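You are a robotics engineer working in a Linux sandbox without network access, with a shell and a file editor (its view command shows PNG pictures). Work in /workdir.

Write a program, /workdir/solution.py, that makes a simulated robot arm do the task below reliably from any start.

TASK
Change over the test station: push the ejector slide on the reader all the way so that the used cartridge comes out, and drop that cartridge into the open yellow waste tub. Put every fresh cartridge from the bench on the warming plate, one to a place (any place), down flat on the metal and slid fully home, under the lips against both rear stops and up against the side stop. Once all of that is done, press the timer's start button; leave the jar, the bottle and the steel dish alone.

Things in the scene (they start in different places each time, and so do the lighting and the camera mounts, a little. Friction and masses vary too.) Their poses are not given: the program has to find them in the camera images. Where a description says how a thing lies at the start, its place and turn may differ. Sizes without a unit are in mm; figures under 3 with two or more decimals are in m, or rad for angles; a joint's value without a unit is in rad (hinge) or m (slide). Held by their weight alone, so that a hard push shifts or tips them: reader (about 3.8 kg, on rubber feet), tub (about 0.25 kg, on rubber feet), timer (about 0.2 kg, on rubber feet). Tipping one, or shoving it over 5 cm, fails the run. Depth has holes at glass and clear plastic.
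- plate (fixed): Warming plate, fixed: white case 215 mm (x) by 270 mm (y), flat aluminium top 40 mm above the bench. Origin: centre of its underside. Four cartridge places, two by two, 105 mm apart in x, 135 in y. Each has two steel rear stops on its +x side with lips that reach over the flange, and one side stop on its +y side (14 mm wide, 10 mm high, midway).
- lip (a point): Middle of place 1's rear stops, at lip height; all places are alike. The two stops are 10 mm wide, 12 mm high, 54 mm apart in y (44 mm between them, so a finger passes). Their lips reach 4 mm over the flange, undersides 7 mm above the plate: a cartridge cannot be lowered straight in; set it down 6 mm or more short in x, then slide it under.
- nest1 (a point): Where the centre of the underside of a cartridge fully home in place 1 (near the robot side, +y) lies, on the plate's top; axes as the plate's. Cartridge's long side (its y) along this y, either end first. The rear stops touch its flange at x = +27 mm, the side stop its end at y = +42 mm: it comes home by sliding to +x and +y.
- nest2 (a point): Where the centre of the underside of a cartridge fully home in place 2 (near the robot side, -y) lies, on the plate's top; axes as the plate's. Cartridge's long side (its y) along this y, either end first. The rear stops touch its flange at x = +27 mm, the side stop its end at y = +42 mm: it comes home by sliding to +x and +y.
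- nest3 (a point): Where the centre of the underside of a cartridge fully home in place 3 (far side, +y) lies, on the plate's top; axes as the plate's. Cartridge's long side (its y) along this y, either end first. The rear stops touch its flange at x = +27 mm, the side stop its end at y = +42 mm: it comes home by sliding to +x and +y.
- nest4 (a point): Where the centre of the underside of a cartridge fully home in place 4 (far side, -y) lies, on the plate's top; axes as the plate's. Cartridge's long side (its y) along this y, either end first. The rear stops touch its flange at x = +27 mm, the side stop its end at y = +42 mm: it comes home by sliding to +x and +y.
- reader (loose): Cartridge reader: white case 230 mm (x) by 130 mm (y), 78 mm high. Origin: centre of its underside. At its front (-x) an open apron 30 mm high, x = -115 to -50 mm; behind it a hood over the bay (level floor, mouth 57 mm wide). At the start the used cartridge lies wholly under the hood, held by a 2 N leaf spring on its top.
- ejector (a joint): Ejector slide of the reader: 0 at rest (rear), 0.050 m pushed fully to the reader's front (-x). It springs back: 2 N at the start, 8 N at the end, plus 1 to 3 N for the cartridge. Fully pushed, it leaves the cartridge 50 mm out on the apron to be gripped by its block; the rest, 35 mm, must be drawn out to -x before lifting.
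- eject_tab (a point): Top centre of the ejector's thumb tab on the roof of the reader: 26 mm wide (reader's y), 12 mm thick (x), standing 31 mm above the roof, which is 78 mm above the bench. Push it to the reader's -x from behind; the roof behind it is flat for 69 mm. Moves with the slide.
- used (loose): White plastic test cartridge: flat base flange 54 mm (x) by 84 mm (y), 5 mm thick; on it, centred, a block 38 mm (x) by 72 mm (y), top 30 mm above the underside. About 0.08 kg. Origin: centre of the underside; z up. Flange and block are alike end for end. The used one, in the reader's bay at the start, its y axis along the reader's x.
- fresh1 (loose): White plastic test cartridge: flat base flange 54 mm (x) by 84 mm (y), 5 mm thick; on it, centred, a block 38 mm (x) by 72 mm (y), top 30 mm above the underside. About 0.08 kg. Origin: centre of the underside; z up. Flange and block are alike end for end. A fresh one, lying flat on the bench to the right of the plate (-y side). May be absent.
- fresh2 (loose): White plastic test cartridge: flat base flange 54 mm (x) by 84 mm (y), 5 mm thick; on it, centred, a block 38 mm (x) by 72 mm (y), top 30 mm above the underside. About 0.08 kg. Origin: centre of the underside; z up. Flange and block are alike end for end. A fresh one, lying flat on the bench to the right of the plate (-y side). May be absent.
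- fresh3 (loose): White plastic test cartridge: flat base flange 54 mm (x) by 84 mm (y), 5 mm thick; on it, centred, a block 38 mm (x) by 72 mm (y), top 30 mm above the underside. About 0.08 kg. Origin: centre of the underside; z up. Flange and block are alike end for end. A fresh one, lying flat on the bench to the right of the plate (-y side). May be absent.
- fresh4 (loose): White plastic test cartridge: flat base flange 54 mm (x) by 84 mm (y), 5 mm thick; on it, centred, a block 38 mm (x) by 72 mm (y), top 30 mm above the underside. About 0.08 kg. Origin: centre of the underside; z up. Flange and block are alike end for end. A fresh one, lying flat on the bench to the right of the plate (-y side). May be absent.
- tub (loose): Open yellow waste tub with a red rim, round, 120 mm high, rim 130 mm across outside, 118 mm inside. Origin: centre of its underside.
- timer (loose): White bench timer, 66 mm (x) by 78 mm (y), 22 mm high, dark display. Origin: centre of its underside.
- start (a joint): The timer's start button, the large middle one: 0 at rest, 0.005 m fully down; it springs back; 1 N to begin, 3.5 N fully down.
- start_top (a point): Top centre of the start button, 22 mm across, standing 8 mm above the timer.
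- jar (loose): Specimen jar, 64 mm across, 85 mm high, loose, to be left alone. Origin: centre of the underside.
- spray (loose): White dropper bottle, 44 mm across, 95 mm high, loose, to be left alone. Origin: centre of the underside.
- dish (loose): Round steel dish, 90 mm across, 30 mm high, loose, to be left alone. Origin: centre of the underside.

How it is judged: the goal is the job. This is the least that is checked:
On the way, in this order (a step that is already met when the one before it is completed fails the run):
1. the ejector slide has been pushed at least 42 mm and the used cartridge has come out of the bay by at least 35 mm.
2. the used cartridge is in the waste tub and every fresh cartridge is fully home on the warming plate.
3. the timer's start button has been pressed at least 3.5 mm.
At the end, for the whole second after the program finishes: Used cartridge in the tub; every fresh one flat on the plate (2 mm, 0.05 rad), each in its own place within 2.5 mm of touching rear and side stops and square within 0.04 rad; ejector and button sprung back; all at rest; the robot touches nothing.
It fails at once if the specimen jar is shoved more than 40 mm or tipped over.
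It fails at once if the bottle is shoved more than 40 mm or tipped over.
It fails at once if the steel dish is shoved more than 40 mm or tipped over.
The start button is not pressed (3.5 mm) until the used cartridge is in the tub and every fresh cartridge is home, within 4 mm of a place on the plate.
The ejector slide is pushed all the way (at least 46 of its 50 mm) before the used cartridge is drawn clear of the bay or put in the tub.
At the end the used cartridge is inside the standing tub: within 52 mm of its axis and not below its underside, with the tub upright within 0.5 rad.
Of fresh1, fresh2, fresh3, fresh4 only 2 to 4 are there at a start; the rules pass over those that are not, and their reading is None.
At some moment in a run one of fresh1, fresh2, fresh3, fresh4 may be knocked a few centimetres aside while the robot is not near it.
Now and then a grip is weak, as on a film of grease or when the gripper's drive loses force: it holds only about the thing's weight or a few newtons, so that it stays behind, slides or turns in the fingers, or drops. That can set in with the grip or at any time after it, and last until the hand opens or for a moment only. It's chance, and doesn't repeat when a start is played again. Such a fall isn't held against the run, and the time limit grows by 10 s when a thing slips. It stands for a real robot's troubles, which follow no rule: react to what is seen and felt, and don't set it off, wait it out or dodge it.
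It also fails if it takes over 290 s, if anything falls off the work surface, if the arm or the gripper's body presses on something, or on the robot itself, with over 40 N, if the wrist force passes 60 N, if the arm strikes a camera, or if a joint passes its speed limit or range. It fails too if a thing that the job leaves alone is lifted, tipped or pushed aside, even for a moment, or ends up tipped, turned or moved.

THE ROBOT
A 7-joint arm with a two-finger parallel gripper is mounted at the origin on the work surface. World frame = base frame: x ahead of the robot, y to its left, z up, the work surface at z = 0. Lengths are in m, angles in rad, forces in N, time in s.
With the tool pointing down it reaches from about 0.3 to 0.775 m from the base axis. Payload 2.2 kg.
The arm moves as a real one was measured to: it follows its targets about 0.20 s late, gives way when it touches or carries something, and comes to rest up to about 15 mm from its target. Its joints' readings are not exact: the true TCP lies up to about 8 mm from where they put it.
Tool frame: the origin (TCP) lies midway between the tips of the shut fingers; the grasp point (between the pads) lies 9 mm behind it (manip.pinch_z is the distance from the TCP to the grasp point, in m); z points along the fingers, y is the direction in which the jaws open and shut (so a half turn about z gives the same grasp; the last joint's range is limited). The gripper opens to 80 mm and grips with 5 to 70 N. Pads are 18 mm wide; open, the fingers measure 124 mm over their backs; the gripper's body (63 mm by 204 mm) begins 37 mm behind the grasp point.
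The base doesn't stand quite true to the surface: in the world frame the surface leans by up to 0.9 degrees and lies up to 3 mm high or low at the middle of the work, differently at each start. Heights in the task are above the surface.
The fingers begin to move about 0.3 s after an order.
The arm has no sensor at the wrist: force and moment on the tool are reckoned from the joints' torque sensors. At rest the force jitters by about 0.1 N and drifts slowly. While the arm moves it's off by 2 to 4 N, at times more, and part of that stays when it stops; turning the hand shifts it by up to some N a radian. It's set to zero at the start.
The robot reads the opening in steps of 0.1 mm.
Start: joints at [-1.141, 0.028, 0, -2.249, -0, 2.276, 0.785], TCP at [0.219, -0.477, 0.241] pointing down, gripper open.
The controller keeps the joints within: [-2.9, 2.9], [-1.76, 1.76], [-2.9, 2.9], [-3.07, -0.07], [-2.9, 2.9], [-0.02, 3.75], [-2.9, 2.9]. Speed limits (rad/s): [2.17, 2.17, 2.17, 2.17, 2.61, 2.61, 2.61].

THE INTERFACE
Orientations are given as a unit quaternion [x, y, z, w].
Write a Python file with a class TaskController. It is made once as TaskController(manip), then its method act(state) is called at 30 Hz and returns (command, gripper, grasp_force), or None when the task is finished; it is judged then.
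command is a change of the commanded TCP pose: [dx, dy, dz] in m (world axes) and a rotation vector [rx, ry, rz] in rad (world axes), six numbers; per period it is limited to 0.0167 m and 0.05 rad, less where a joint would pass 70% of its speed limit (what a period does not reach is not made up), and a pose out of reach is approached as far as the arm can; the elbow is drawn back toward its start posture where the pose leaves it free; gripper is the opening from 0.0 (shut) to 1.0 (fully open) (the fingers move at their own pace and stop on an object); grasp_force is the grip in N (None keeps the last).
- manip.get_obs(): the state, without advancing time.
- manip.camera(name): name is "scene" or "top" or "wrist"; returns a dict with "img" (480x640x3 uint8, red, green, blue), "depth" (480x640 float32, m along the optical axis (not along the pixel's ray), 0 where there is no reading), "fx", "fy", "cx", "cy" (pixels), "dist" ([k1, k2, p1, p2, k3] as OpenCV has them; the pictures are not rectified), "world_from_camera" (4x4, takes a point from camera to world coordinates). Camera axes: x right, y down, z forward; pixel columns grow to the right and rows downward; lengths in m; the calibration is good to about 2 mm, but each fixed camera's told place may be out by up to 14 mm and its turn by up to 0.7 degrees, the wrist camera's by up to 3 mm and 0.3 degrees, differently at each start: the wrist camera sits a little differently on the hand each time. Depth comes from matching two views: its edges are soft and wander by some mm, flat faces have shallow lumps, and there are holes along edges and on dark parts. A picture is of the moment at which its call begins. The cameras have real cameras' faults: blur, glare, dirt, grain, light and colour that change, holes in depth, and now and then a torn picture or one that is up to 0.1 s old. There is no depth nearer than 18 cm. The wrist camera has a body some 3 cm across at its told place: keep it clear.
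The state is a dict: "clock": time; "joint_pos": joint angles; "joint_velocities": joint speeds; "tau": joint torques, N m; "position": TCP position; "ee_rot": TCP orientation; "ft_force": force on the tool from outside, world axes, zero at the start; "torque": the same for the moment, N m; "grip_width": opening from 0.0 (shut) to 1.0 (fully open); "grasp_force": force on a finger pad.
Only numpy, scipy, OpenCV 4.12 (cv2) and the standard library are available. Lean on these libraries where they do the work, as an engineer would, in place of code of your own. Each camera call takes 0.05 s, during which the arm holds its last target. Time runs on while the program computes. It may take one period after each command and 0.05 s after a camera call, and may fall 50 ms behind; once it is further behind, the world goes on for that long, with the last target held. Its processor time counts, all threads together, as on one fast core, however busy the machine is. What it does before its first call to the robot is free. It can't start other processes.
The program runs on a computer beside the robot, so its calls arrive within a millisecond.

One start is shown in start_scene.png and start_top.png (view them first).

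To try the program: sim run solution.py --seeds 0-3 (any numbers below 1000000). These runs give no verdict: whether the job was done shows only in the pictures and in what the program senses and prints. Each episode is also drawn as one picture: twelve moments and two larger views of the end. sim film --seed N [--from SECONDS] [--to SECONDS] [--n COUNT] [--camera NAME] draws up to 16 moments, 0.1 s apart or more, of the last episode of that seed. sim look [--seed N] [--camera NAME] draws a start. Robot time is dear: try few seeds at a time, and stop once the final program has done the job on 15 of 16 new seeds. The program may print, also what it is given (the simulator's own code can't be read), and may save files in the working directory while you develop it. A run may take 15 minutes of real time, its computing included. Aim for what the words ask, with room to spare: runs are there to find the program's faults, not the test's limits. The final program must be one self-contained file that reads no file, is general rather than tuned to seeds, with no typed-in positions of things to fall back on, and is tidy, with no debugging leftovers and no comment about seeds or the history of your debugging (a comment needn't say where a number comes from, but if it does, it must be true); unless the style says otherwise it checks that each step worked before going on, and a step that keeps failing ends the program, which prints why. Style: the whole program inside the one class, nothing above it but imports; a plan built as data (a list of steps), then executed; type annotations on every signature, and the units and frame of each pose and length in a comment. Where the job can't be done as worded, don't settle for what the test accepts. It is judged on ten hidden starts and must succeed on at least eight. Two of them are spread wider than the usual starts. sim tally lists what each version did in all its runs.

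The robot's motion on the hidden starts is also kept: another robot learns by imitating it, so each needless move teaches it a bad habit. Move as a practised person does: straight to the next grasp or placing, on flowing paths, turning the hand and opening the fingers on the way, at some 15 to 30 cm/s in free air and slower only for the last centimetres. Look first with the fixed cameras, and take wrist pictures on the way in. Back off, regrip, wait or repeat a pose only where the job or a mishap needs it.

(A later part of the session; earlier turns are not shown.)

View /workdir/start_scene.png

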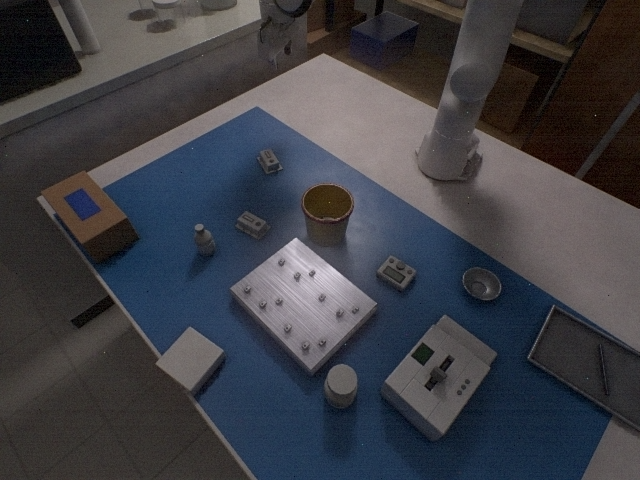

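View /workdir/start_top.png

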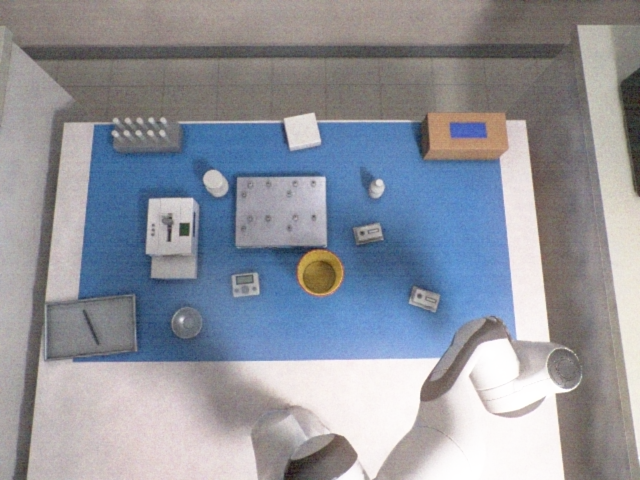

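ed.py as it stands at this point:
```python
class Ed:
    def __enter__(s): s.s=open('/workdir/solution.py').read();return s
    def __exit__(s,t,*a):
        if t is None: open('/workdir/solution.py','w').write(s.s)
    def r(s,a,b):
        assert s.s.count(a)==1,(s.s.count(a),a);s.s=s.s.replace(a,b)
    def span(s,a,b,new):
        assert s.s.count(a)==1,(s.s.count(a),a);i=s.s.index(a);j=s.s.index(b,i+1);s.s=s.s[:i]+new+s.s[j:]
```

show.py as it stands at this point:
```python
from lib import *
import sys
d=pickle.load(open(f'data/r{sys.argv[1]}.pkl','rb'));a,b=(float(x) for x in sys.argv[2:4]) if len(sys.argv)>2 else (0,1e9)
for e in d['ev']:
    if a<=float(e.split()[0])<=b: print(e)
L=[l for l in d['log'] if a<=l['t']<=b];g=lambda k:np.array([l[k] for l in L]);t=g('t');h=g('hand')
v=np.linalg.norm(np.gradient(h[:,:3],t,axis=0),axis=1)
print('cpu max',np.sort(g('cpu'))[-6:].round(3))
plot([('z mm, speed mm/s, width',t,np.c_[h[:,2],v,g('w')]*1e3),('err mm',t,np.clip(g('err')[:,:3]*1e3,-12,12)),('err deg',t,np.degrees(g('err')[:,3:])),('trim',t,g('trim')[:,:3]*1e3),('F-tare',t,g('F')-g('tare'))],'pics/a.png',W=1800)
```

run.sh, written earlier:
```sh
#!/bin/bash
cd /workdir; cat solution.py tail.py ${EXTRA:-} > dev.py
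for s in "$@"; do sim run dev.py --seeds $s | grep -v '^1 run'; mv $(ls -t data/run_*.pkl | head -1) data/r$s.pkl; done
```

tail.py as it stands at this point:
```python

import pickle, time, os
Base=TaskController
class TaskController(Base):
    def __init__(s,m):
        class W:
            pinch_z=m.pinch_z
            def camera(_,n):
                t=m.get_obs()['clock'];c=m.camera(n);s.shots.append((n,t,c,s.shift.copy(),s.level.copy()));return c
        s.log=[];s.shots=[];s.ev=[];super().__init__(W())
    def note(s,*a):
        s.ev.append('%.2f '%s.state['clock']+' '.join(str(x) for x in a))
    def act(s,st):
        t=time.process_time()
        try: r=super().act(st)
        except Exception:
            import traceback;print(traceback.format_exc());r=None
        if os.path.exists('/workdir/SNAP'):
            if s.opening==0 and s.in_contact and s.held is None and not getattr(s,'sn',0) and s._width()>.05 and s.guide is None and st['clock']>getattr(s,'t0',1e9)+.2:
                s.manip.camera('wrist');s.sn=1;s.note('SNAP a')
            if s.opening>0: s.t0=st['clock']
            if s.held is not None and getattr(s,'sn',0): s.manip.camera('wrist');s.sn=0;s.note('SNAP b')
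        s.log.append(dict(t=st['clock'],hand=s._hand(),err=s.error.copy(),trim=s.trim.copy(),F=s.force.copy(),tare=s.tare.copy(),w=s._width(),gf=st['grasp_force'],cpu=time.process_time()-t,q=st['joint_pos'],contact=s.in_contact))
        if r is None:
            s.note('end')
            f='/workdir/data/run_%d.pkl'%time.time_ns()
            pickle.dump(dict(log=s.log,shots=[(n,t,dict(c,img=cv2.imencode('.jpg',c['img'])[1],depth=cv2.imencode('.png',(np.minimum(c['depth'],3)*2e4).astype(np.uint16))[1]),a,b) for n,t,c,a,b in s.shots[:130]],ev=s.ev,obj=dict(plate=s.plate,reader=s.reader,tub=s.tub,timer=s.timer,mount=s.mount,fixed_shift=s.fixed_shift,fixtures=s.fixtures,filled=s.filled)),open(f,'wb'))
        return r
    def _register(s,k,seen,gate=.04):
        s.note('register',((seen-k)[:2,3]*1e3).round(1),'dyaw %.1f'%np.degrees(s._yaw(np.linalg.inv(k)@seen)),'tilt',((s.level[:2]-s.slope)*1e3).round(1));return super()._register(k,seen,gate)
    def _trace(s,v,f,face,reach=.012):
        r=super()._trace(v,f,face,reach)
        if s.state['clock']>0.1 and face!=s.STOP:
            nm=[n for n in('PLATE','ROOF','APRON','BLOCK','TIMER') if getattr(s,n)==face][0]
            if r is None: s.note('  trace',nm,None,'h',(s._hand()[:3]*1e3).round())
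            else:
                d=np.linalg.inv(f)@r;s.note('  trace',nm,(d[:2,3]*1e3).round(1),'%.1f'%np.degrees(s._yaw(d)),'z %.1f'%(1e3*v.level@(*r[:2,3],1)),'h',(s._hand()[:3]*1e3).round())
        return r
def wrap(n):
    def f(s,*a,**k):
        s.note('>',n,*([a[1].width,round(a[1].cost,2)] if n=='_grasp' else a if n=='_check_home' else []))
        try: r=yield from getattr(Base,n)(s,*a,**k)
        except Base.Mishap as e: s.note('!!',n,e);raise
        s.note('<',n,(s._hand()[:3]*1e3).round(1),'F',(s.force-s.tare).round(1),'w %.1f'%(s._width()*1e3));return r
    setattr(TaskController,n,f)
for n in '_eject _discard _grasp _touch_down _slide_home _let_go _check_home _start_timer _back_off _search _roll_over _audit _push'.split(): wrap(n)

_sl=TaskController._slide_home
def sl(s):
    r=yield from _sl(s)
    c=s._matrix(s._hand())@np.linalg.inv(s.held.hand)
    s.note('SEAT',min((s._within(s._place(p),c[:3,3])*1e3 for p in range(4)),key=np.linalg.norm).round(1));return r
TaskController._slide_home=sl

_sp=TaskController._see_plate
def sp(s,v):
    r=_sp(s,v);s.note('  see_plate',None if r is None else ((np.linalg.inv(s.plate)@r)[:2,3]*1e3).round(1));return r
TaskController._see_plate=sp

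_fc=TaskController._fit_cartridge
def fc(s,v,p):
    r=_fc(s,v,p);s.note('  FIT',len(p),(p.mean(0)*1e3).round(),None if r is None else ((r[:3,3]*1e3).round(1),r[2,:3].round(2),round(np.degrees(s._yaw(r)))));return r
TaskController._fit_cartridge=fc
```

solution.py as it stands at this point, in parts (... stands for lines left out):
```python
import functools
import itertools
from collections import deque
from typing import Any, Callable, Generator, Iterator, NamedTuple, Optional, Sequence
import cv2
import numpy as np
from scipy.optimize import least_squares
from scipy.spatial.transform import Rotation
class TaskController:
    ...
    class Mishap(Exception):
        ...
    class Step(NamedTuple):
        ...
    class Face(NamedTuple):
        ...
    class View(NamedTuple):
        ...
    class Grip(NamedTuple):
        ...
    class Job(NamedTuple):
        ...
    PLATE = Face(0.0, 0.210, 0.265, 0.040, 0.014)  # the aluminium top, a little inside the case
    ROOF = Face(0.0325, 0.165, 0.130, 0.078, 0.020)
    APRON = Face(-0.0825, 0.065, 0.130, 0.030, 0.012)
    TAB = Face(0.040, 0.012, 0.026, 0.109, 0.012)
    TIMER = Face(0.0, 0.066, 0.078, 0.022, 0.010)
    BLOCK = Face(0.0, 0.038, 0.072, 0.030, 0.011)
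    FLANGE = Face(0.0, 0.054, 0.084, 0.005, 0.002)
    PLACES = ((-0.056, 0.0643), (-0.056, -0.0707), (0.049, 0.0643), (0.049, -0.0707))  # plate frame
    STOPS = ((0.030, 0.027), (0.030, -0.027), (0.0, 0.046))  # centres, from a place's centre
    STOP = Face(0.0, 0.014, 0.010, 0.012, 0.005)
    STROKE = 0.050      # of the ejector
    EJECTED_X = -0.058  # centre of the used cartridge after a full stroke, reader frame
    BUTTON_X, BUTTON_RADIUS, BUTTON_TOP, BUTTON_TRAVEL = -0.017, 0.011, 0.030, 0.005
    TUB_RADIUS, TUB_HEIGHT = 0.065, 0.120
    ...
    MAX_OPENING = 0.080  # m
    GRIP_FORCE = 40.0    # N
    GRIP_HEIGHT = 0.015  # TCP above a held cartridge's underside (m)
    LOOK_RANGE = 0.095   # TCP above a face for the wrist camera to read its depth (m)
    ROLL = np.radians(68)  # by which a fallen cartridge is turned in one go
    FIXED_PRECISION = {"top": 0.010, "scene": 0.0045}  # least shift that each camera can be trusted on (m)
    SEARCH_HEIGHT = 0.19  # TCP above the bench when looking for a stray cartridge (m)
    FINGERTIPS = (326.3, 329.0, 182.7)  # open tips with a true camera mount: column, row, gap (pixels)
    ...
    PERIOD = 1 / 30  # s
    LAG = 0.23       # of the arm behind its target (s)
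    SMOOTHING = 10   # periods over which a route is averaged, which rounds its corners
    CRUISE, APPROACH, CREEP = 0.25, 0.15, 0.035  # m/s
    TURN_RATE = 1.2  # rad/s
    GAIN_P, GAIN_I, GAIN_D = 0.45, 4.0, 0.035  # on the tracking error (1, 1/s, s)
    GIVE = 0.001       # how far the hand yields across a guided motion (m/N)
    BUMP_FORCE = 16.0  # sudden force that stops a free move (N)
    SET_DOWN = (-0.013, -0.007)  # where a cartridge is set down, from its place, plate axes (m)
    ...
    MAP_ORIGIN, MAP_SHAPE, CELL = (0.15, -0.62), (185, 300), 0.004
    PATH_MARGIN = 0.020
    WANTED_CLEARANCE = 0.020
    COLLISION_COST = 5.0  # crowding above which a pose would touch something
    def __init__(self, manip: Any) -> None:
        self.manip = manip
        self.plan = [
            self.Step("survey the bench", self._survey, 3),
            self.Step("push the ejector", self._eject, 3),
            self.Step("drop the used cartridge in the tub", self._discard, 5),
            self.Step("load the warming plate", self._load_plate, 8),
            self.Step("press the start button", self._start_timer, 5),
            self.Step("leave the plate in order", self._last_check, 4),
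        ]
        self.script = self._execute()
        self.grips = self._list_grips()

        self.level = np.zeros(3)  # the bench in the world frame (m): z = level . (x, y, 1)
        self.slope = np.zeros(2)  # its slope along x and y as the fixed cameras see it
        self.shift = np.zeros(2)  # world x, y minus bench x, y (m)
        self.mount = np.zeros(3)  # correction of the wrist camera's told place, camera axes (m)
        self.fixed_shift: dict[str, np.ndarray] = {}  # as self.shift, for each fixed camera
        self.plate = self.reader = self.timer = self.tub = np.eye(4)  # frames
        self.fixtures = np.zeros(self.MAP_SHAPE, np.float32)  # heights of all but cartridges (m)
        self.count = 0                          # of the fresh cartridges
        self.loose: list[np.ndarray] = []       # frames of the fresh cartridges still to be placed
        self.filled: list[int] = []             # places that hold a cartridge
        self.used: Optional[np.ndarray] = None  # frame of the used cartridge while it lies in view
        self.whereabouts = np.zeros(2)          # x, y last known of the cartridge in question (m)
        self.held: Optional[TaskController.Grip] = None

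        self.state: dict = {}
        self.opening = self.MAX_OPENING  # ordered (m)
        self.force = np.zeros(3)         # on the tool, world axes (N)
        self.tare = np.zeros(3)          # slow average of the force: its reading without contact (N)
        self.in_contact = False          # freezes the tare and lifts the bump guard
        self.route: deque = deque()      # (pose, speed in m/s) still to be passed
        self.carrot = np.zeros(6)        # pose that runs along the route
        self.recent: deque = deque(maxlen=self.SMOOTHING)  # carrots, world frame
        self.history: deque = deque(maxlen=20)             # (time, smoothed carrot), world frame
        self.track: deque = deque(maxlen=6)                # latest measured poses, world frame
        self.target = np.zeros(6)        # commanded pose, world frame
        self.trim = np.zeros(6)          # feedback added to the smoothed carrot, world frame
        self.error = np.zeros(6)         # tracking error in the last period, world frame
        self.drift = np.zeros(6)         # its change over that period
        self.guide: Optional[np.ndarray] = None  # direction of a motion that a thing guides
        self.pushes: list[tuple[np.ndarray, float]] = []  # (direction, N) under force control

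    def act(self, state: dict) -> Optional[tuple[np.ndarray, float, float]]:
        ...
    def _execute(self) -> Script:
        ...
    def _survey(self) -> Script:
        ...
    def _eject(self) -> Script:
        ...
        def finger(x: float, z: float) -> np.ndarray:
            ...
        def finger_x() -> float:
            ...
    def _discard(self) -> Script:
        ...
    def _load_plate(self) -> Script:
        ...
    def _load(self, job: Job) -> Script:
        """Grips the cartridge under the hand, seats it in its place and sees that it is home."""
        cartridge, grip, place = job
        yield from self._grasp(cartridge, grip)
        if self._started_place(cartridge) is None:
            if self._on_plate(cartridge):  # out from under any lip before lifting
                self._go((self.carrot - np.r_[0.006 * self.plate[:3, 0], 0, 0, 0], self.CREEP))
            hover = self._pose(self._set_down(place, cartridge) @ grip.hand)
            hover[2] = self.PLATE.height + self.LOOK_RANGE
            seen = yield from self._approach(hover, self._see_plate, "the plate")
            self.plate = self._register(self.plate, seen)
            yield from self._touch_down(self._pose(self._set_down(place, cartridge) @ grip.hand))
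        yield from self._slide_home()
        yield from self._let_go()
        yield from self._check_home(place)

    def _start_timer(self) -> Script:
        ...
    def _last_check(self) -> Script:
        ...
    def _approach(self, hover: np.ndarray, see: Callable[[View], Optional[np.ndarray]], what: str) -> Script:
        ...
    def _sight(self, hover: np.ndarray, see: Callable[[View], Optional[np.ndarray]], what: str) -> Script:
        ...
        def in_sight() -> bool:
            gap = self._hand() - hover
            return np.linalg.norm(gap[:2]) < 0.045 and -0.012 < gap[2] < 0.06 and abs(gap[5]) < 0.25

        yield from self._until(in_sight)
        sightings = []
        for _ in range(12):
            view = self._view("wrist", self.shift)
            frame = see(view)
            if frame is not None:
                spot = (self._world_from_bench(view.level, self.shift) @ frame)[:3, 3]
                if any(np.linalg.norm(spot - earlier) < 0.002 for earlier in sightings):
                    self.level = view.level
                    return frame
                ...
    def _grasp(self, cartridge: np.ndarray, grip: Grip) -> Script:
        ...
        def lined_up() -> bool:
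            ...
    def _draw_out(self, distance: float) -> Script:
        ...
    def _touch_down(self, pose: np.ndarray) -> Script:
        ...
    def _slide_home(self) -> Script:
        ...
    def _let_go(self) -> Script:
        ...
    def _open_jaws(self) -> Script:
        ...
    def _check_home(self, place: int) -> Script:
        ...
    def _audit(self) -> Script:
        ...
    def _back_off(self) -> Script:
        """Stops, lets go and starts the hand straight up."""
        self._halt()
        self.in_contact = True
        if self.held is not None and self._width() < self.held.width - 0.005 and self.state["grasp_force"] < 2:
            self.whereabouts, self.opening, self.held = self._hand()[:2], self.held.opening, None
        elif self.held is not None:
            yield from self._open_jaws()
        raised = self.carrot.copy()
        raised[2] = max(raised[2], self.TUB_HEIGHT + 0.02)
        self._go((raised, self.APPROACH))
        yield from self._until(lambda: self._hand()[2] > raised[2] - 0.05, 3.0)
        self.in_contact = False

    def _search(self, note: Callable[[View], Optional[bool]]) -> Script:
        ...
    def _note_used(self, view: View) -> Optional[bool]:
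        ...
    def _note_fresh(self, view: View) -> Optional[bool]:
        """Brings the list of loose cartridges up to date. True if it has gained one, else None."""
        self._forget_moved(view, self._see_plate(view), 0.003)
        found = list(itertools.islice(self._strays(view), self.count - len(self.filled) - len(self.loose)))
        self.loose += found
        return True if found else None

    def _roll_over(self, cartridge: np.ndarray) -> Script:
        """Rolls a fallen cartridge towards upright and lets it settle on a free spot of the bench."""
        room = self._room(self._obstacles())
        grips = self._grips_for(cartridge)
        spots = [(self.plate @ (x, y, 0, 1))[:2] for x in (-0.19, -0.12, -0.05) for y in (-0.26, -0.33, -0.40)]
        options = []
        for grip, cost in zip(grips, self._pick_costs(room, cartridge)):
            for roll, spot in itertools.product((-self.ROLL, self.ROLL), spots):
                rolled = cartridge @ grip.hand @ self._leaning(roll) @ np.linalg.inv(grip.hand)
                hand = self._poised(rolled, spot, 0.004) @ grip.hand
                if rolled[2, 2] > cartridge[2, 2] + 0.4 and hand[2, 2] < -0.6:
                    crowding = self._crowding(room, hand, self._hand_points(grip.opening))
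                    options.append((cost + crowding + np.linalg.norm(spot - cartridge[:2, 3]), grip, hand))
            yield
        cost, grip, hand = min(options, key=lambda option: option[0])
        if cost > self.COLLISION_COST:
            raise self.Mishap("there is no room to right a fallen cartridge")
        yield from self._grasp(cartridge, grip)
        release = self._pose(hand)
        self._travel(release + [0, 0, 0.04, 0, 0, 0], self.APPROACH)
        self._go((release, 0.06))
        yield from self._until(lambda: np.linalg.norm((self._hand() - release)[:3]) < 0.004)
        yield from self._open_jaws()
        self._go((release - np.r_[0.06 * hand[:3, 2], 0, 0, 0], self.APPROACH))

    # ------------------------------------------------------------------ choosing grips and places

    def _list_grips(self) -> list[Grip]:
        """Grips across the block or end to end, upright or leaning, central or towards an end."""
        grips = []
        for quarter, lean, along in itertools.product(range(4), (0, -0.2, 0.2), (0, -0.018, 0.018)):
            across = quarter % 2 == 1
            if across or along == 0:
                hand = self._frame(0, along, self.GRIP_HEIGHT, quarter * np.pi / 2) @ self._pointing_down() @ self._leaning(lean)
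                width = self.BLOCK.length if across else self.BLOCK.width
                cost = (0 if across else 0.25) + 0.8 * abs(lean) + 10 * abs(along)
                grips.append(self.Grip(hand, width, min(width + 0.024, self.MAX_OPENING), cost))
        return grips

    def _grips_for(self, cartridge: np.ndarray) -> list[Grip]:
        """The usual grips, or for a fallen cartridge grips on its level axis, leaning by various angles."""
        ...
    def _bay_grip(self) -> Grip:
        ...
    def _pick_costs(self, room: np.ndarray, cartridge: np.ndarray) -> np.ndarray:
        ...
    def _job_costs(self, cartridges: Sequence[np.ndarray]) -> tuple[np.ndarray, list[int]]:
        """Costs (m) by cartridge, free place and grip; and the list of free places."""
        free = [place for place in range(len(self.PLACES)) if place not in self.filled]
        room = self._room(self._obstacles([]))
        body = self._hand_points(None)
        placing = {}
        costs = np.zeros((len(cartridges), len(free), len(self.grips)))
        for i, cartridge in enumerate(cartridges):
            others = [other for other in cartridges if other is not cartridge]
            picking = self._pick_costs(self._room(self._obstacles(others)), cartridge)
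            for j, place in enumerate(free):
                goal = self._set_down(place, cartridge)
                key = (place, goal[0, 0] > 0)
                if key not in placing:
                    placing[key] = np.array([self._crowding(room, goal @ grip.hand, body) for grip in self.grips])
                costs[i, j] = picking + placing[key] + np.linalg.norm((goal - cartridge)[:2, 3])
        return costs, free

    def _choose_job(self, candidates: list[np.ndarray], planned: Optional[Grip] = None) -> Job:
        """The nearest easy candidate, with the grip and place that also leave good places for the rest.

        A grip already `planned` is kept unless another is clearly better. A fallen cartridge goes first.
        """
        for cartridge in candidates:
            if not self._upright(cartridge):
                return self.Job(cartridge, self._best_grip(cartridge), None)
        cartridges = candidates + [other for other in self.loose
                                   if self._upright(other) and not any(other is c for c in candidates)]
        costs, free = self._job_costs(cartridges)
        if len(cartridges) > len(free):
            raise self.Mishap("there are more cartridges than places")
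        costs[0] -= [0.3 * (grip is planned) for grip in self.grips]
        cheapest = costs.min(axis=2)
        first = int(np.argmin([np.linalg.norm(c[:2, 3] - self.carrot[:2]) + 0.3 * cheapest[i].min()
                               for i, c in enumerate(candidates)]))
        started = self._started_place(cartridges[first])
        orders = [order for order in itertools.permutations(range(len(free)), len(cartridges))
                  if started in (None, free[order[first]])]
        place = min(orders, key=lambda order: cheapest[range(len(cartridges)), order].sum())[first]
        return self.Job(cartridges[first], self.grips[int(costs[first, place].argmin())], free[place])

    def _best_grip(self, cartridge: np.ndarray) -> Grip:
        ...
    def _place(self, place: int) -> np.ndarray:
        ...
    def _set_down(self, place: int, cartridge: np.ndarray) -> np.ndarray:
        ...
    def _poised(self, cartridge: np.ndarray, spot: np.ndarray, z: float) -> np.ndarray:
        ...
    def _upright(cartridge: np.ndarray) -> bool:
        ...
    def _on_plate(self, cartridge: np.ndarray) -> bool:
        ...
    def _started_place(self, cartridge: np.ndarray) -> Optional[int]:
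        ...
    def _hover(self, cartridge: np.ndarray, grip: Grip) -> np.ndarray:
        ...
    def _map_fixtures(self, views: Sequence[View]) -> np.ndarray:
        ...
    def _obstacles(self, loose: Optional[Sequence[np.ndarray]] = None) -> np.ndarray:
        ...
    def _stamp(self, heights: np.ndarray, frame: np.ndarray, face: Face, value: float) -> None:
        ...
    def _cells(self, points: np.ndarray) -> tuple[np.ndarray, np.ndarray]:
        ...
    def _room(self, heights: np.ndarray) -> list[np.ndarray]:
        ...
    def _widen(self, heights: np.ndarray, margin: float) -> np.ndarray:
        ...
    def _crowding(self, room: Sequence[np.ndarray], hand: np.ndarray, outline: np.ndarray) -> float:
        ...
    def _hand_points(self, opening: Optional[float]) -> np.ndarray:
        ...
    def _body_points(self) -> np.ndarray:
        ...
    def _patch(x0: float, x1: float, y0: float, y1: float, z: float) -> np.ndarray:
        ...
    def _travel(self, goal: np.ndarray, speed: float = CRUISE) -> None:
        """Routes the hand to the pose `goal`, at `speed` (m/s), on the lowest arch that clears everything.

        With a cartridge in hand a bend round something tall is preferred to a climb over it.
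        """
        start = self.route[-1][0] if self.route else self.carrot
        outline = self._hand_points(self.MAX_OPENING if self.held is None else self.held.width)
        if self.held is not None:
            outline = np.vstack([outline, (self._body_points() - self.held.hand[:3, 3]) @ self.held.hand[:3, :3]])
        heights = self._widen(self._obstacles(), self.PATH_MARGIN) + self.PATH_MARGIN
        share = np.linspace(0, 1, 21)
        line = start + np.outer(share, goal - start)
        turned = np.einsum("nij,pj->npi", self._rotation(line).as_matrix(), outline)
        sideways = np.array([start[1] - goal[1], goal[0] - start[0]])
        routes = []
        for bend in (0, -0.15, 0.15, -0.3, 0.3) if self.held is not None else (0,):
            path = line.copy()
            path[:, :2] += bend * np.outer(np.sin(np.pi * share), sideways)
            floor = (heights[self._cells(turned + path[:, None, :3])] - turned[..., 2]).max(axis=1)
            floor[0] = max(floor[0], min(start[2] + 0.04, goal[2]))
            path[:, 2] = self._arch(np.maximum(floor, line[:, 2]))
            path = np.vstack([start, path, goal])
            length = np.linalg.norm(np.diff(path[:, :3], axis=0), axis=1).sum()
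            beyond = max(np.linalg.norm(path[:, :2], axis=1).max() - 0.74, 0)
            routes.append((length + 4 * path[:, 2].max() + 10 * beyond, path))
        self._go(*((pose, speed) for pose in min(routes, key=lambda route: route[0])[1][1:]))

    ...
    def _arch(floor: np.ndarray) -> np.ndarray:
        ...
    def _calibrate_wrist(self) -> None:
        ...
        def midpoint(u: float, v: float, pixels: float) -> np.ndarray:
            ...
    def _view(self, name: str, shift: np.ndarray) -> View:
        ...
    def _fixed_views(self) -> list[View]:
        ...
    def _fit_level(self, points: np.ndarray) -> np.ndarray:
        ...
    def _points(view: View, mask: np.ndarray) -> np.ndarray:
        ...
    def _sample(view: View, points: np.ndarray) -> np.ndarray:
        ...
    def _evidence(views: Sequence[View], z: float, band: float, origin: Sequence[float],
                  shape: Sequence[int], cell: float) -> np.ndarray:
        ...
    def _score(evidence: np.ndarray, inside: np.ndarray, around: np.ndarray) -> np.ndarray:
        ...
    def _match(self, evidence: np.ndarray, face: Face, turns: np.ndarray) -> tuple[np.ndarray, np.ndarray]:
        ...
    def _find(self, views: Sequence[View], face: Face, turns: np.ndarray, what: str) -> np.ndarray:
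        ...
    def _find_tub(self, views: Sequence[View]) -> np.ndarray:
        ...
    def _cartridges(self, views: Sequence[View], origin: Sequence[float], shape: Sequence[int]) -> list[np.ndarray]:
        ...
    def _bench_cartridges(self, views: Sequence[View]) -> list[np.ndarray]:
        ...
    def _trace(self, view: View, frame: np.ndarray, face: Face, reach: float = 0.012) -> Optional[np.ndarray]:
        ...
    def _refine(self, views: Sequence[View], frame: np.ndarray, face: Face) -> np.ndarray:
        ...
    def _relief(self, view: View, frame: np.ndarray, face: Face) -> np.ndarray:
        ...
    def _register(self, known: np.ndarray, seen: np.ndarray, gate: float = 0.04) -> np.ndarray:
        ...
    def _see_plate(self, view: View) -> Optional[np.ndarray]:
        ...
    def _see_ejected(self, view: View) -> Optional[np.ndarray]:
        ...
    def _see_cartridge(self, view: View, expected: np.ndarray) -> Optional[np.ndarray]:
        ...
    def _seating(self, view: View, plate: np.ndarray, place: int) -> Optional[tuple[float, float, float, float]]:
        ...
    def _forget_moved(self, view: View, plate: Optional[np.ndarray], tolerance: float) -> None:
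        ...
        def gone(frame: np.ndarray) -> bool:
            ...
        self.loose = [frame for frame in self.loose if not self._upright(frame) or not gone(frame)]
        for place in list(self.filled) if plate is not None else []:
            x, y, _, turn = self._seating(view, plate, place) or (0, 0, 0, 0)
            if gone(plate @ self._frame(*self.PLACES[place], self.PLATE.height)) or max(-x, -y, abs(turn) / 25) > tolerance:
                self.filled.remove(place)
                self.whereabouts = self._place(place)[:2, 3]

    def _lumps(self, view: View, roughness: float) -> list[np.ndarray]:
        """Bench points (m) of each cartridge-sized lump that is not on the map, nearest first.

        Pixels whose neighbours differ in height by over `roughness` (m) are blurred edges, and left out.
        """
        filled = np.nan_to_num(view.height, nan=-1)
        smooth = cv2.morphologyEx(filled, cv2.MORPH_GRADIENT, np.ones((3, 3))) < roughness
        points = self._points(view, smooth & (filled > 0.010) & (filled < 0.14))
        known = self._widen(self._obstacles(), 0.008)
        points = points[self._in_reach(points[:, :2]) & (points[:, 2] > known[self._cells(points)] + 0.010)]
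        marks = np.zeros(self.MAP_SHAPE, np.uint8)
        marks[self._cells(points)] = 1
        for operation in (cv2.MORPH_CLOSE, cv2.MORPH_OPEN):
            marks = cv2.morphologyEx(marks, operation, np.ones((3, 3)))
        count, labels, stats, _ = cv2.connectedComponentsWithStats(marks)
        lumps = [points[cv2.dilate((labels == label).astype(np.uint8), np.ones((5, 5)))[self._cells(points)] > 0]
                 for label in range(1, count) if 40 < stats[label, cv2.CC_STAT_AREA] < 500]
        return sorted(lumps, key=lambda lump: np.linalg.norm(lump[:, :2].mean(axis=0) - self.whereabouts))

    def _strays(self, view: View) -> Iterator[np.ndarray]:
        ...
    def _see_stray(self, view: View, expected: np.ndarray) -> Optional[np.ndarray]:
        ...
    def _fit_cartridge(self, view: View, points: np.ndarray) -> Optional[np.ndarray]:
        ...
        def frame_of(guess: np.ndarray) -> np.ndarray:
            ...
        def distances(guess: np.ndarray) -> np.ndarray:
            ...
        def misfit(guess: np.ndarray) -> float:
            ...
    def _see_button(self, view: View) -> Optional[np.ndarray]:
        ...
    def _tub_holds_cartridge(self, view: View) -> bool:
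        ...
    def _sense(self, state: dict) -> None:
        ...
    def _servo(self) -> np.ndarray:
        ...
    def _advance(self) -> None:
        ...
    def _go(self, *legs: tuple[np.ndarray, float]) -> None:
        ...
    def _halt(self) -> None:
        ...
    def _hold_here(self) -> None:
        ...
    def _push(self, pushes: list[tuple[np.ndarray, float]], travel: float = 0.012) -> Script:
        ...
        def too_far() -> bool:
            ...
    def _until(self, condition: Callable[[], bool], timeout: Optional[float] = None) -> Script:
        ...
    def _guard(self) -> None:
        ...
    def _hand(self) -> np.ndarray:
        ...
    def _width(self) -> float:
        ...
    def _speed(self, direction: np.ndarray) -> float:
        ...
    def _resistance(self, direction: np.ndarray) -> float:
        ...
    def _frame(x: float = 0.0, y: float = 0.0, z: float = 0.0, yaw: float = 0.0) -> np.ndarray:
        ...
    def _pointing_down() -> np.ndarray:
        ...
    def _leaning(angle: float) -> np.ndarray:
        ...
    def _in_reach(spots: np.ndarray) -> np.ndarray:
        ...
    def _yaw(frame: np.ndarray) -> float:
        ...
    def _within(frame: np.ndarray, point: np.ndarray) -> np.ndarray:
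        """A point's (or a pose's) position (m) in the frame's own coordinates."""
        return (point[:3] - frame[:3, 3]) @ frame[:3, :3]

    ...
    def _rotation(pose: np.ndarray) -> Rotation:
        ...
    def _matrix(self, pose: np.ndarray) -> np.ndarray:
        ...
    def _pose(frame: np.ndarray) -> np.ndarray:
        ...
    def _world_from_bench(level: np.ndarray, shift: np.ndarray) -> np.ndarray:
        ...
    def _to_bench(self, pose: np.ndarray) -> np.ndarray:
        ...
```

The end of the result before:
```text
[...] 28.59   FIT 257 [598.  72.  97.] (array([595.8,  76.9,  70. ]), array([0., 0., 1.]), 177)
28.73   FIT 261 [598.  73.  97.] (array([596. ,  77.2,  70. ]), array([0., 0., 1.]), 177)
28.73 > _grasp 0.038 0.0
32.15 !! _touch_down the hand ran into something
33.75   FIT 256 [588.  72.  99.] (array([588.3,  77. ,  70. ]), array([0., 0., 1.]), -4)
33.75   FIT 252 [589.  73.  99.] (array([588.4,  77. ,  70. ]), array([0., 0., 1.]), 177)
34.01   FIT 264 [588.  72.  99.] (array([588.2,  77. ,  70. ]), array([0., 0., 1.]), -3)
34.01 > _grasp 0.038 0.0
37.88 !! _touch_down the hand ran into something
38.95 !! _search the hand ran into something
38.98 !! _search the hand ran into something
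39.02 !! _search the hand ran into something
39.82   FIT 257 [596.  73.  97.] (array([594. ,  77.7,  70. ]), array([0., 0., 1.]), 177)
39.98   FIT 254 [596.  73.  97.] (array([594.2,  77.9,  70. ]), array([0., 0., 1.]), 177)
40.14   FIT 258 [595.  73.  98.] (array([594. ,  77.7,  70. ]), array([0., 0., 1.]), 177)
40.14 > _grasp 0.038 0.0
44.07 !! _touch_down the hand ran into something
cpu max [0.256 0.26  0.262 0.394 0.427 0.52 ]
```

```bash
cd /workdir; python3 - <<'E'
from ed import Ed
with Ed() as e:
    e.r("""            self.plate = self._register(self.plate, seen)
""","""            blocker = self._blocker(place)
            self.plate = self._register(self.plate, seen)
            if blocker is not None:
                yield from self._set_aside(self._free_spot([(self._set_down(place, cartridge), grip, 0.0)])[1])
                self.whereabouts = blocker
                raise self.Mishap("a stray cartridge is in the way")
""")
    e.r("                    self.level = view.level\n","                    self.level, self.last_view = view.level, view\n")
    e.r("""        self.held: Optional""","""        self.last_view: Optional[TaskController.View] = None  # the wrist view of the latest sighting
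        self.held: Optional""")
    e.r("    def _lumps(",'''    def _blocker(self, place: int) -> Optional[np.ndarray]:
        """x, y (m) of something in the last sighting that stands where the cartridge or a finger must go."""
        spot = self._place(place) @ self._frame(*np.divide(self.SET_DOWN, 2))
        x, y = np.meshgrid(np.linspace(-0.050, 0.050, 26), np.linspace(-0.060, 0.060, 31))
        tops = np.stack([x, y, np.full_like(x, self.BLOCK.height)], axis=-1) @ spot[:3, :3].T + spot[:3, 3]
        taken = abs(self._sample(self.last_view, tops) - tops[..., 2] - 0.004) < 0.010
        return tops[taken][:, :2].mean(axis=0) if np.count_nonzero(taken) > 20 else None

    def _lumps(''')
    e.span("    def _roll_over(","    # ----",'''    def _roll_over(self, cartridge: np.ndarray) -> Script:
        """Rolls a fallen cartridge towards upright and lets it settle on a free spot of the bench."""
        costs = self._pick_costs(self._room(self._obstacles()), cartridge)
        rolls = [(cartridge @ grip.hand @ self._leaning(roll) @ np.linalg.inv(grip.hand), grip, cost)
                 for grip, cost in zip(self._grips_for(cartridge), costs) for roll in (-self.ROLL, self.ROLL)]
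        grip, hand = self._free_spot([roll for roll in rolls if roll[0][2, 2] > cartridge[2, 2] + 0.4])
        yield from self._grasp(cartridge, grip)
        yield from self._set_aside(hand)

    def _free_spot(self, holds: Sequence[tuple[np.ndarray, Grip, float]]) -> tuple[Grip, np.ndarray]:
        """Of the holds (cartridge frame, grip, cost), the best one's grip and tool frame to lay it on the bench."""
        room = self._room(self._obstacles())
        spots = [(self.plate @ (x, y, 0, 1))[:2] for x in (-0.19, -0.12, -0.05) for y in (-0.26, -0.33, -0.40)]
        options = []
        for (cartridge, grip, cost), spot in itertools.product(holds, spots):
            hand = self._poised(cartridge, spot, 0.003) @ grip.hand
            raised_body = self._body_points() + (0, 0, 0.005)
            crowding = (self._crowding(room, hand, self._hand_points(grip.opening))
                        + self._crowding(room, hand, self._within(grip.hand, raised_body)))
            if hand[2, 2] < -0.6:
                options.append((cost + crowding + np.linalg.norm(spot - cartridge[:2, 3]), grip, hand))
        cost, grip, hand = min(options, key=lambda option: option[0])
        if cost > self.COLLISION_COST:
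            raise self.Mishap("there is no room to lay the cartridge down")
        return grip, hand

    def _set_aside(self, hand: np.ndarray) -> Script:
        """Carries the cartridge to the tool frame `hand`, just above the bench, and lets go."""
        release = self._pose(hand)
        self._travel(release + [0, 0, 0.04, 0, 0, 0], self.APPROACH)
        self._go((release, 0.06))
        yield from self._until(lambda: np.linalg.norm((self._hand() - release)[:3]) < 0.003)
        yield from self._open_jaws()
        self._go((release - np.r_[0.06 * hand[:3, 2], 0, 0, 0], self.APPROACH))

''')
    e.r("(self._body_points() - self.held.hand[:3, 3]) @ self.held.hand[:3, :3]","self._within(self.held.hand, self._body_points())")
    e.r('''"""A point's (or a pose's) position (m) in the frame's own coordinates."""
        return (point[:3] - frame''','''"""Position (m) of a point, a pose or an array of points in the frame's own coordinates."""
        return (point[..., :3] - frame''')
    e.r("""                costs[i, j] = picking + placing[key] + np.linalg.norm((goal - cartridge)[:2, 3])
""","""                in_the_way = sum(other[2, 3] > 0.02 and np.linalg.norm((goal - other)[:2, 3]) < 0.1 for other in others)
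                costs[i, j] = picking + placing[key] + np.linalg.norm((goal - cartridge)[:2, 3]) + 3 * in_the_way
""")
    e.r("A fallen cartridge goes first.\n","Cartridges that have\n        fallen over, or lie astray on the plate, go first.\n")
    e.r("""+ 0.3 * cheapest[i].min()
""","""+ 0.3 * cheapest[i].min() - 10 * (c[2, 3] > 0.02)
""")
    e.r("""raised[2] - 0.05, 3.0)
        self.in_contact = False""","""raised[2] - 0.05, 3.0)
        self.in_contact, self.tare = False, self.force.copy()""")
E
sed -i "s/ _audit _push/ _audit _set_aside _push/" tail.py
EXTRA=drop.py ./run.sh 2 3; for s in 2 3; do python3 show.py $s | grep -E 'DROP|FIT|!!|SEAT|> _grasp|roll|cpu';done
```

```text
seed 2: ran (29.1 s, 3.03 s of it while the program computed)
  peaks (forces smoothed over 0.04 s; joint_speed as a share of its limit): {'wrist_N': 11.24, 'joint_speed': 0.36}
  printed:
    5.5 s, load the warming plate, try 1: the cartridge slipped out of the grip
    8.9 s, load the warming plate, try 2: the cartridge slipped out of the grip
    21.1 s, load the warming plate, try 3: the cartridge slipped out of the grip
    22.6 s, load the warming plate, try 4: there is no room to lay the cartridge down
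    23.4 s, load the warming plate, try 5: there is no room to lay the cartridge down
    23.9 s, load the warming plate, try 6: there is no room to lay the cartridge down
    24.4 s, load the warming plate, try 7: there is no room to lay the cartridge down
    24.8 s, load the warming plate, try 8: there is no room to lay the cartridge down
    25.5 s, load the warming plate, try 9: there is no room to lay the cartridge down
    25.9 s, load the warming plate, try 10: there is no room to lay the cartridge down
    26.6 s, load the warming plate, try 11: there is no room to lay the cartridge down
    27.3 s, load the warming plate, try 12: there is no room to lay the cartridge down
    Giving up: could not load the warming plate in 12 tries.
seed 2 drawn, picture: /workdir/pics/film_29_2.png
seed 3: ran (43.58 s, 3.08 s of it while the program computed)
  peaks (forces smoothed over 0.04 s; joint_speed as a share of its limit): {'wrist_N': 22.78, 'joint_speed': 0.71}
  printed:
    4.8 s, load the warming plate, try 1: the cartridge slipped out of the grip
    15.6 s, load the warming plate, try 2: the cartridge slipped out of the grip
    19.9 s, load the warming plate, try 3: the cartridge slipped out of the grip
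    33.5 s, load the warming plate, try 4: the cartridge slipped out of the grip
    35.8 s, load the warming plate, try 5: there is no room to lay the cartridge down
    37.0 s, load the warming plate, try 6: there is no room to lay the cartridge down
    37.5 s, load the warming plate, try 7: there is no room to lay the cartridge down
    38.5 s, load the warming plate, try 8: there is no room to lay the cartridge down
    38.9 s, load the warming plate, try 9: there is no room to lay the cartridge down
    40.1 s, load the warming plate, try 10: there is no room to lay the cartridge down
    40.7 s, load the warming plate, try 11: there is no room to lay the cartridge down
    41.8 s, load the warming plate, try 12: there is no room to lay the cartridge down
    Giving up: could not load the warming plate in 12 tries.
seed 3 drawn, picture: /workdir/pics/film_30_3.png
1.94 > _grasp 0.072 0.25
4.92 DROP [ 529. -175.  100.]
5.49 !! _touch_down the cartridge slipped out of the grip
6.16   FIT 256 [591. -88.  69.] (array([587.6, -86.9,  40. ]), array([0., 0., 1.]), -2)
6.16   FIT 259 [590. -88.  69.] (array([587.4, -87.1,  40. ]), array([0., 0., 1.]), -2)
6.42   FIT 256 [590. -88.  69.] (array([587.5, -86.8,  40. ]), array([0., 0., 1.]), 178)
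6.42 > _grasp 0.072 0.25
9.93   FIT 267 [592. -89.  68.] (array([588.1, -88.4,  40. ]), array([0., 0., 1.]), -2)
9.93   FIT 260 [592. -89.  68.] (array([588.3, -88.4,  40. ]), array([0., 0., 1.]), -2)
10.22   FIT 262 [592. -89.  68.] (array([588.5, -88.2,  40. ]), array([0., 0., 1.]), 178)
10.22 > _grasp 0.072 0.25
15.47 SEAT [ 2.3 -0.3 -0.2]
17.88 > _grasp 0.038 0.0
20.56 DROP [ 577. -129.  113.]
21.79   FIT 256 [689. -49.  70.] (array([690.5, -47.1,  69.8]), array([ 0.,  0., -1.]), -157)
22.36   FIT 259 [689. -50.  70.] (array([689.5, -44.4,  69.8]), array([-0.,  0., -1.]), 25)
22.44   FIT 259 [690. -50.  70.] (array([690.2, -47.7,  69.7]), array([-0.,  0., -1.]), 24)
22.59   FIT 255 [690. -50.  70.] (array([689.4, -46.3,  69.7]), array([ 0., -0., -1.]), 24)
22.59 > _roll_over
22.59 !! _roll_over there is no room to lay the cartridge down
23.15   FIT 251 [691. -51.  70.] (array([688.7, -47.9,  69.8]), array([ 0.,  0., -1.]), 26)
23.15   FIT 254 [691. -51.  70.] (array([688.5, -49.9,  69.8]), array([ 0.,  0., -1.]), 25)
23.43   FIT 254 [691. -51.  70.] (array([688.1, -48. ,  69.8]), array([ 0.,  0., -1.]), 23)
23.43 > _roll_over
23.43 !! _roll_over there is no room to lay the cartridge down
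23.62   FIT 252 [692. -51.  70.] (array([691.1, -46.8,  69.8]), array([ 0.,  0., -1.]), 26)
23.62   FIT 252 [692. -51.  70.] (array([692.1, -47.8,  69.8]), array([-0.,  0., -1.]), 26)
23.85   FIT 252 [691. -51.  70.] (array([691. , -47.1,  69.8]), array([ 0.,  0., -1.]), 25)
23.85 > _roll_over
23.85 !! _roll_over there is no room to lay the cartridge down
24.02   FIT 252 [691. -51.  70.] (array([690. , -47. ,  69.8]), array([ 0.,  0., -1.]), 27)
24.02   FIT 261 [692. -51.  70.] (array([689.5, -46.8,  69.8]), array([ 0.,  0., -1.]), 28)
24.23   FIT 252 [692. -51.  70.] (array([692.1, -49.1,  69.8]), array([-0.,  0., -1.]), 25)
24.39   FIT 252 [692. -51.  70.] (array([689.3, -47.1,  69.7]), array([ 0.,  0., -1.]), 26)
24.39 > _roll_over
24.39 !! _roll_over there is no room to lay the cartridge down
24.56   FIT 259 [692. -50.  70.] (array([692.6, -46.7,  69.7]), array([ 0.,  0., -1.]), 25)
24.56   FIT 257 [692. -51.  70.] (array([691.5, -45.9,  69.8]), array([-0.,  0., -1.]), 22)
24.84   FIT 259 [693. -50.  70.] (array([691.1, -47. ,  69.7]), array([-0., -0., -1.]), 28)
24.84 > _roll_over
24.84 !! _roll_over there is no room to lay the cartridge down
25.08   FIT 254 [694. -50.  70.] (array([692.7, -46.1,  69.7]), array([ 0.,  0., -1.]), 23)
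25.08   FIT 256 [694. -50.  70.] (array([694.8, -47.1,  69.8]), array([-0.,  0., -1.]), 26)
25.38   FIT 256 [693. -51.  70.] (array([692. , -47.5,  69.7]), array([ 0.,  0., -1.]), 24)
25.52   FIT 255 [694. -50.  70.] (array([691.1, -46.5,  69.8]), array([ 0.,  0., -1.]), 24)
25.52 > _roll_over
25.52 !! _roll_over there is no room to lay the cartridge down
25.70   FIT 258 [696. -49.  70.] (array([692.8, -45.9,  69.7]), array([-0.,  0., -1.]), 25)
25.70   FIT 253 [696. -49.  70.] (array([694.8, -46.3,  69.7]), array([-0.,  0., -1.]), 28)
25.90   FIT 252 [695. -50.  70.] (array([694.9, -45.6,  69.8]), array([-0.,  0., -1.]), 24)
25.90 > _roll_over
25.90 !! _roll_over there is no room to lay the cartridge down
26.10   FIT 251 [694. -50.  70.] (array([693. , -45.3,  69.8]), array([-0.,  0., -1.]), 25)
26.10   FIT 260 [693. -50.  70.] (array([693. , -45.3,  69.8]), array([ 0.,  0., -1.]), 26)
26.36   FIT 251 [694. -50.  70.] (array([690.1, -46.6,  69.8]), array([-0.,  0., -1.]), 24)
26.44   FIT 260 [693. -50.  70.] (array([693.1, -48. ,  69.8]), array([-0.,  0., -1.]), 24)
26.61   FIT 251 [694. -50.  70.] (array([690.9, -46.8,  69.8]), array([ 0.,  0., -1.]), 24)
26.61 > _roll_over
26.61 !! _roll_over there is no room to lay the cartridge down
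27.07   FIT 259 [695. -49.  70.] (array([694. , -45.5,  69.7]), array([ 0.,  0., -1.]), 22)
27.07   FIT 253 [696. -48.  70.] (array([693.5, -46. ,  69.8]), array([ 0.,  0., -1.]), 26)
27.34   FIT 254 [696. -48.  70.] (array([695.1, -46.3,  69.8]), array([ 0., -0., -1.]), -152)
27.34 > _roll_over
27.34 !! _roll_over there is no room to lay the cartridge down
cpu max [0.405 0.418 0.421 0.421 0.447 0.564]
1.73 > _grasp 0.072 0.25
4.28 DROP [ 467. -339.   73.]
5.72   FIT 261 [ 530. -231.   42.] (array([ 511.2, -227.9,   26.5]), array([-0.96,  0.  , -0.29]), -176)
6.14   FIT 264 [ 530. -232.   42.] (array([ 510.5, -227.8,   26.9]), array([-0.96, -0.01, -0.3 ]), -176)
6.22   FIT 273 [ 530. -233.   42.] (array([ 510.6, -230. ,   26.9]), array([-0.96,  0.  , -0.3 ]), -176)
6.38   FIT 275 [ 530. -232.   42.] (array([ 510.3, -229.3,   26.8]), array([-0.96,  0.01, -0.29]), -176)
6.38 > _roll_over
6.38 > _grasp 0.072 0.07
11.32 < _roll_over [ 555.1 -329.2   30.8] F [-0.   0.  -0.2] w 78.6
13.09   FIT 252 [ 545. -330.   29.] (array([ 542.7, -328.9,    0. ]), array([0., 0., 1.]), 4)
13.34 > _grasp 0.072 0.25
17.06   FIT 251 [ 554. -338.   29.] (array([ 550.7, -337.6,    0. ]), array([0., 0., 1.]), 4)
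17.27 > _grasp 0.072 0.25
21.32   FIT 252 [ 558. -348.   29.] (array([ 554.7, -350.2,    0. ]), array([0., 0., 1.]), 5)
21.55 > _grasp 0.072 0.25
27.77 SEAT [0.4 1.  0. ]
30.33 > _grasp 0.038 0.0
32.98 DROP [ 596. -166.   91.]
34.25   FIT 256 [589. -70.  76.] (array([598.9, -67.8,  67.4]), array([-0.95, -0.  , -0.32]), -1)
35.63   FIT 258 [593. -67.  76.] (array([599.7, -64.7,  67.3]), array([ 0.95,  0.  , -0.32]), 179)
35.77   FIT 263 [593. -66.  76.] (array([599.6, -65.7,  67.2]), array([ 0.95, -0.01, -0.32]), 178)
35.77 > _roll_over
35.77 !! _roll_over there is no room to lay the cartridge down
36.38   FIT 254 [592. -70.  76.] (array([599.1, -69.9,  67.3]), array([-0.95,  0.01, -0.31]), -2)
36.38   FIT 261 [ 614. -244.   27.] (array([ 610.7, -247.6,    0. ]), array([0., 0., 1.]), 18)
36.38   FIT 254 [592. -69.  76.] (array([598.8, -70.6,  67.2]), array([-0.95,  0.  , -0.31]), -1)
36.79   FIT 257 [592. -71.  76.] (array([598.9, -67.3,  67.2]), array([-0.95,  0.  , -0.32]), -1)
36.97   FIT 254 [592. -69.  76.] (array([599. , -66.6,  67.2]), array([ 0.95,  0.  , -0.32]), 179)
36.97 > _roll_over
36.97 !! _roll_over there is no room to lay the cartridge down
37.15   FIT 263 [592. -73.  75.] (array([599.1, -69.6,  67.3]), array([-0.95, -0.  , -0.32]), 0)
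37.15   FIT 263 [593. -73.  76.] (array([599.2, -72.9,  67.1]), array([-0.95,  0.  , -0.32]), -1)
37.44   FIT 258 [593. -72.  76.] (array([599.4, -69.8,  67.3]), array([-0.95,  0.01, -0.32]), -2)
37.52   FIT 259 [593. -71.  75.] (array([599.5, -72.2,  67.2]), array([-0.95, -0.  , -0.32]), -1)
37.52 > _roll_over
37.52 !! _roll_over there is no room to lay the cartridge down
38.27   FIT 260 [592. -70.  75.] (array([598.9, -66.8,  67.4]), array([ 0.95, -0.01, -0.32]), 178)
38.27   FIT 261 [592. -70.  75.] (array([598.8, -66.9,  67.3]), array([ 0.95,  0.  , -0.32]), 179)
38.46   FIT 262 [592. -70.  75.] (array([598.8, -68.6,  67.2]), array([-0.95,  0.  , -0.32]), -1)
38.46 > _roll_over
38.46 !! _roll_over there is no room to lay the cartridge down
38.62   FIT 257 [592. -69.  75.] (array([598.9, -65.6,  67.2]), array([ 0.95, -0.  , -0.32]), 179)
38.62   FIT 257 [592. -68.  75.] (array([598.8, -65.8,  67.2]), array([-0.95,  0.  , -0.32]), -1)
38.88   FIT 258 [593. -69.  75.] (array([599. , -65.7,  67.3]), array([ 0.95, -0.01, -0.32]), 178)
38.88 > _roll_over
38.88 !! _roll_over there is no room to lay the cartridge down
39.52   FIT 259 [592. -70.  76.] (array([599. , -66.9,  67.3]), array([-0.95,  0.  , -0.32]), -2)
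39.52   FIT 256 [592. -68.  76.] (array([598.9, -65. ,  67.3]), array([-0.95, -0.  , -0.32]), -1)
39.88   FIT 252 [592. -68.  76.] (array([598.7, -67.8,  67.2]), array([ 0.95,  0.  , -0.32]), 179)
40.08   FIT 263 [592. -68.  76.] (array([598.7, -69.7,  67.2]), array([-0.95, -0.  , -0.32]), 0)
40.08 > _roll_over
40.08 !! _roll_over there is no room to lay the cartridge down
40.23   FIT 253 [592. -66.  76.] (array([599. , -66.6,  67.2]), array([-0.95,  0.  , -0.32]), -1)
40.23   FIT 258 [592. -65.  76.] (array([599. , -66.4,  67.3]), array([-0.95,  0.  , -0.32]), -1)
40.44   FIT 254 [592. -65.  76.] (array([599.2, -62.9,  67.3]), array([-0.95,  0.  , -0.32]), -2)
40.66   FIT 254 [593. -66.  76.] (array([599.2, -66.5,  67.2]), array([-0.95,  0.  , -0.31]), -2)
40.66 > _roll_over
40.66 !! _roll_over there is no room to lay the cartridge down
41.38   FIT 254 [592. -64.  76.] (array([598.9, -62.7,  67.2]), array([-0.95,  0.  , -0.32]), -2)
41.38   FIT 260 [592. -64.  76.] (array([598.8, -66.4,  66.9]), array([-0.95,  0.01, -0.32]), -3)
41.66   FIT 257 [592. -66.  76.] (array([598.7, -63.1,  67.3]), array([-0.95,  0.  , -0.32]), -2)
41.83   FIT 256 [592. -65.  76.] (array([598.7, -67.5,  67.3]), array([ 0.95, -0.  , -0.32]), 179)
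41.83 > _roll_over
41.83 !! _roll_over there is no room to lay the cartridge down
cpu max [0.37  0.381 0.44  0.451 0.534 0.548]
```

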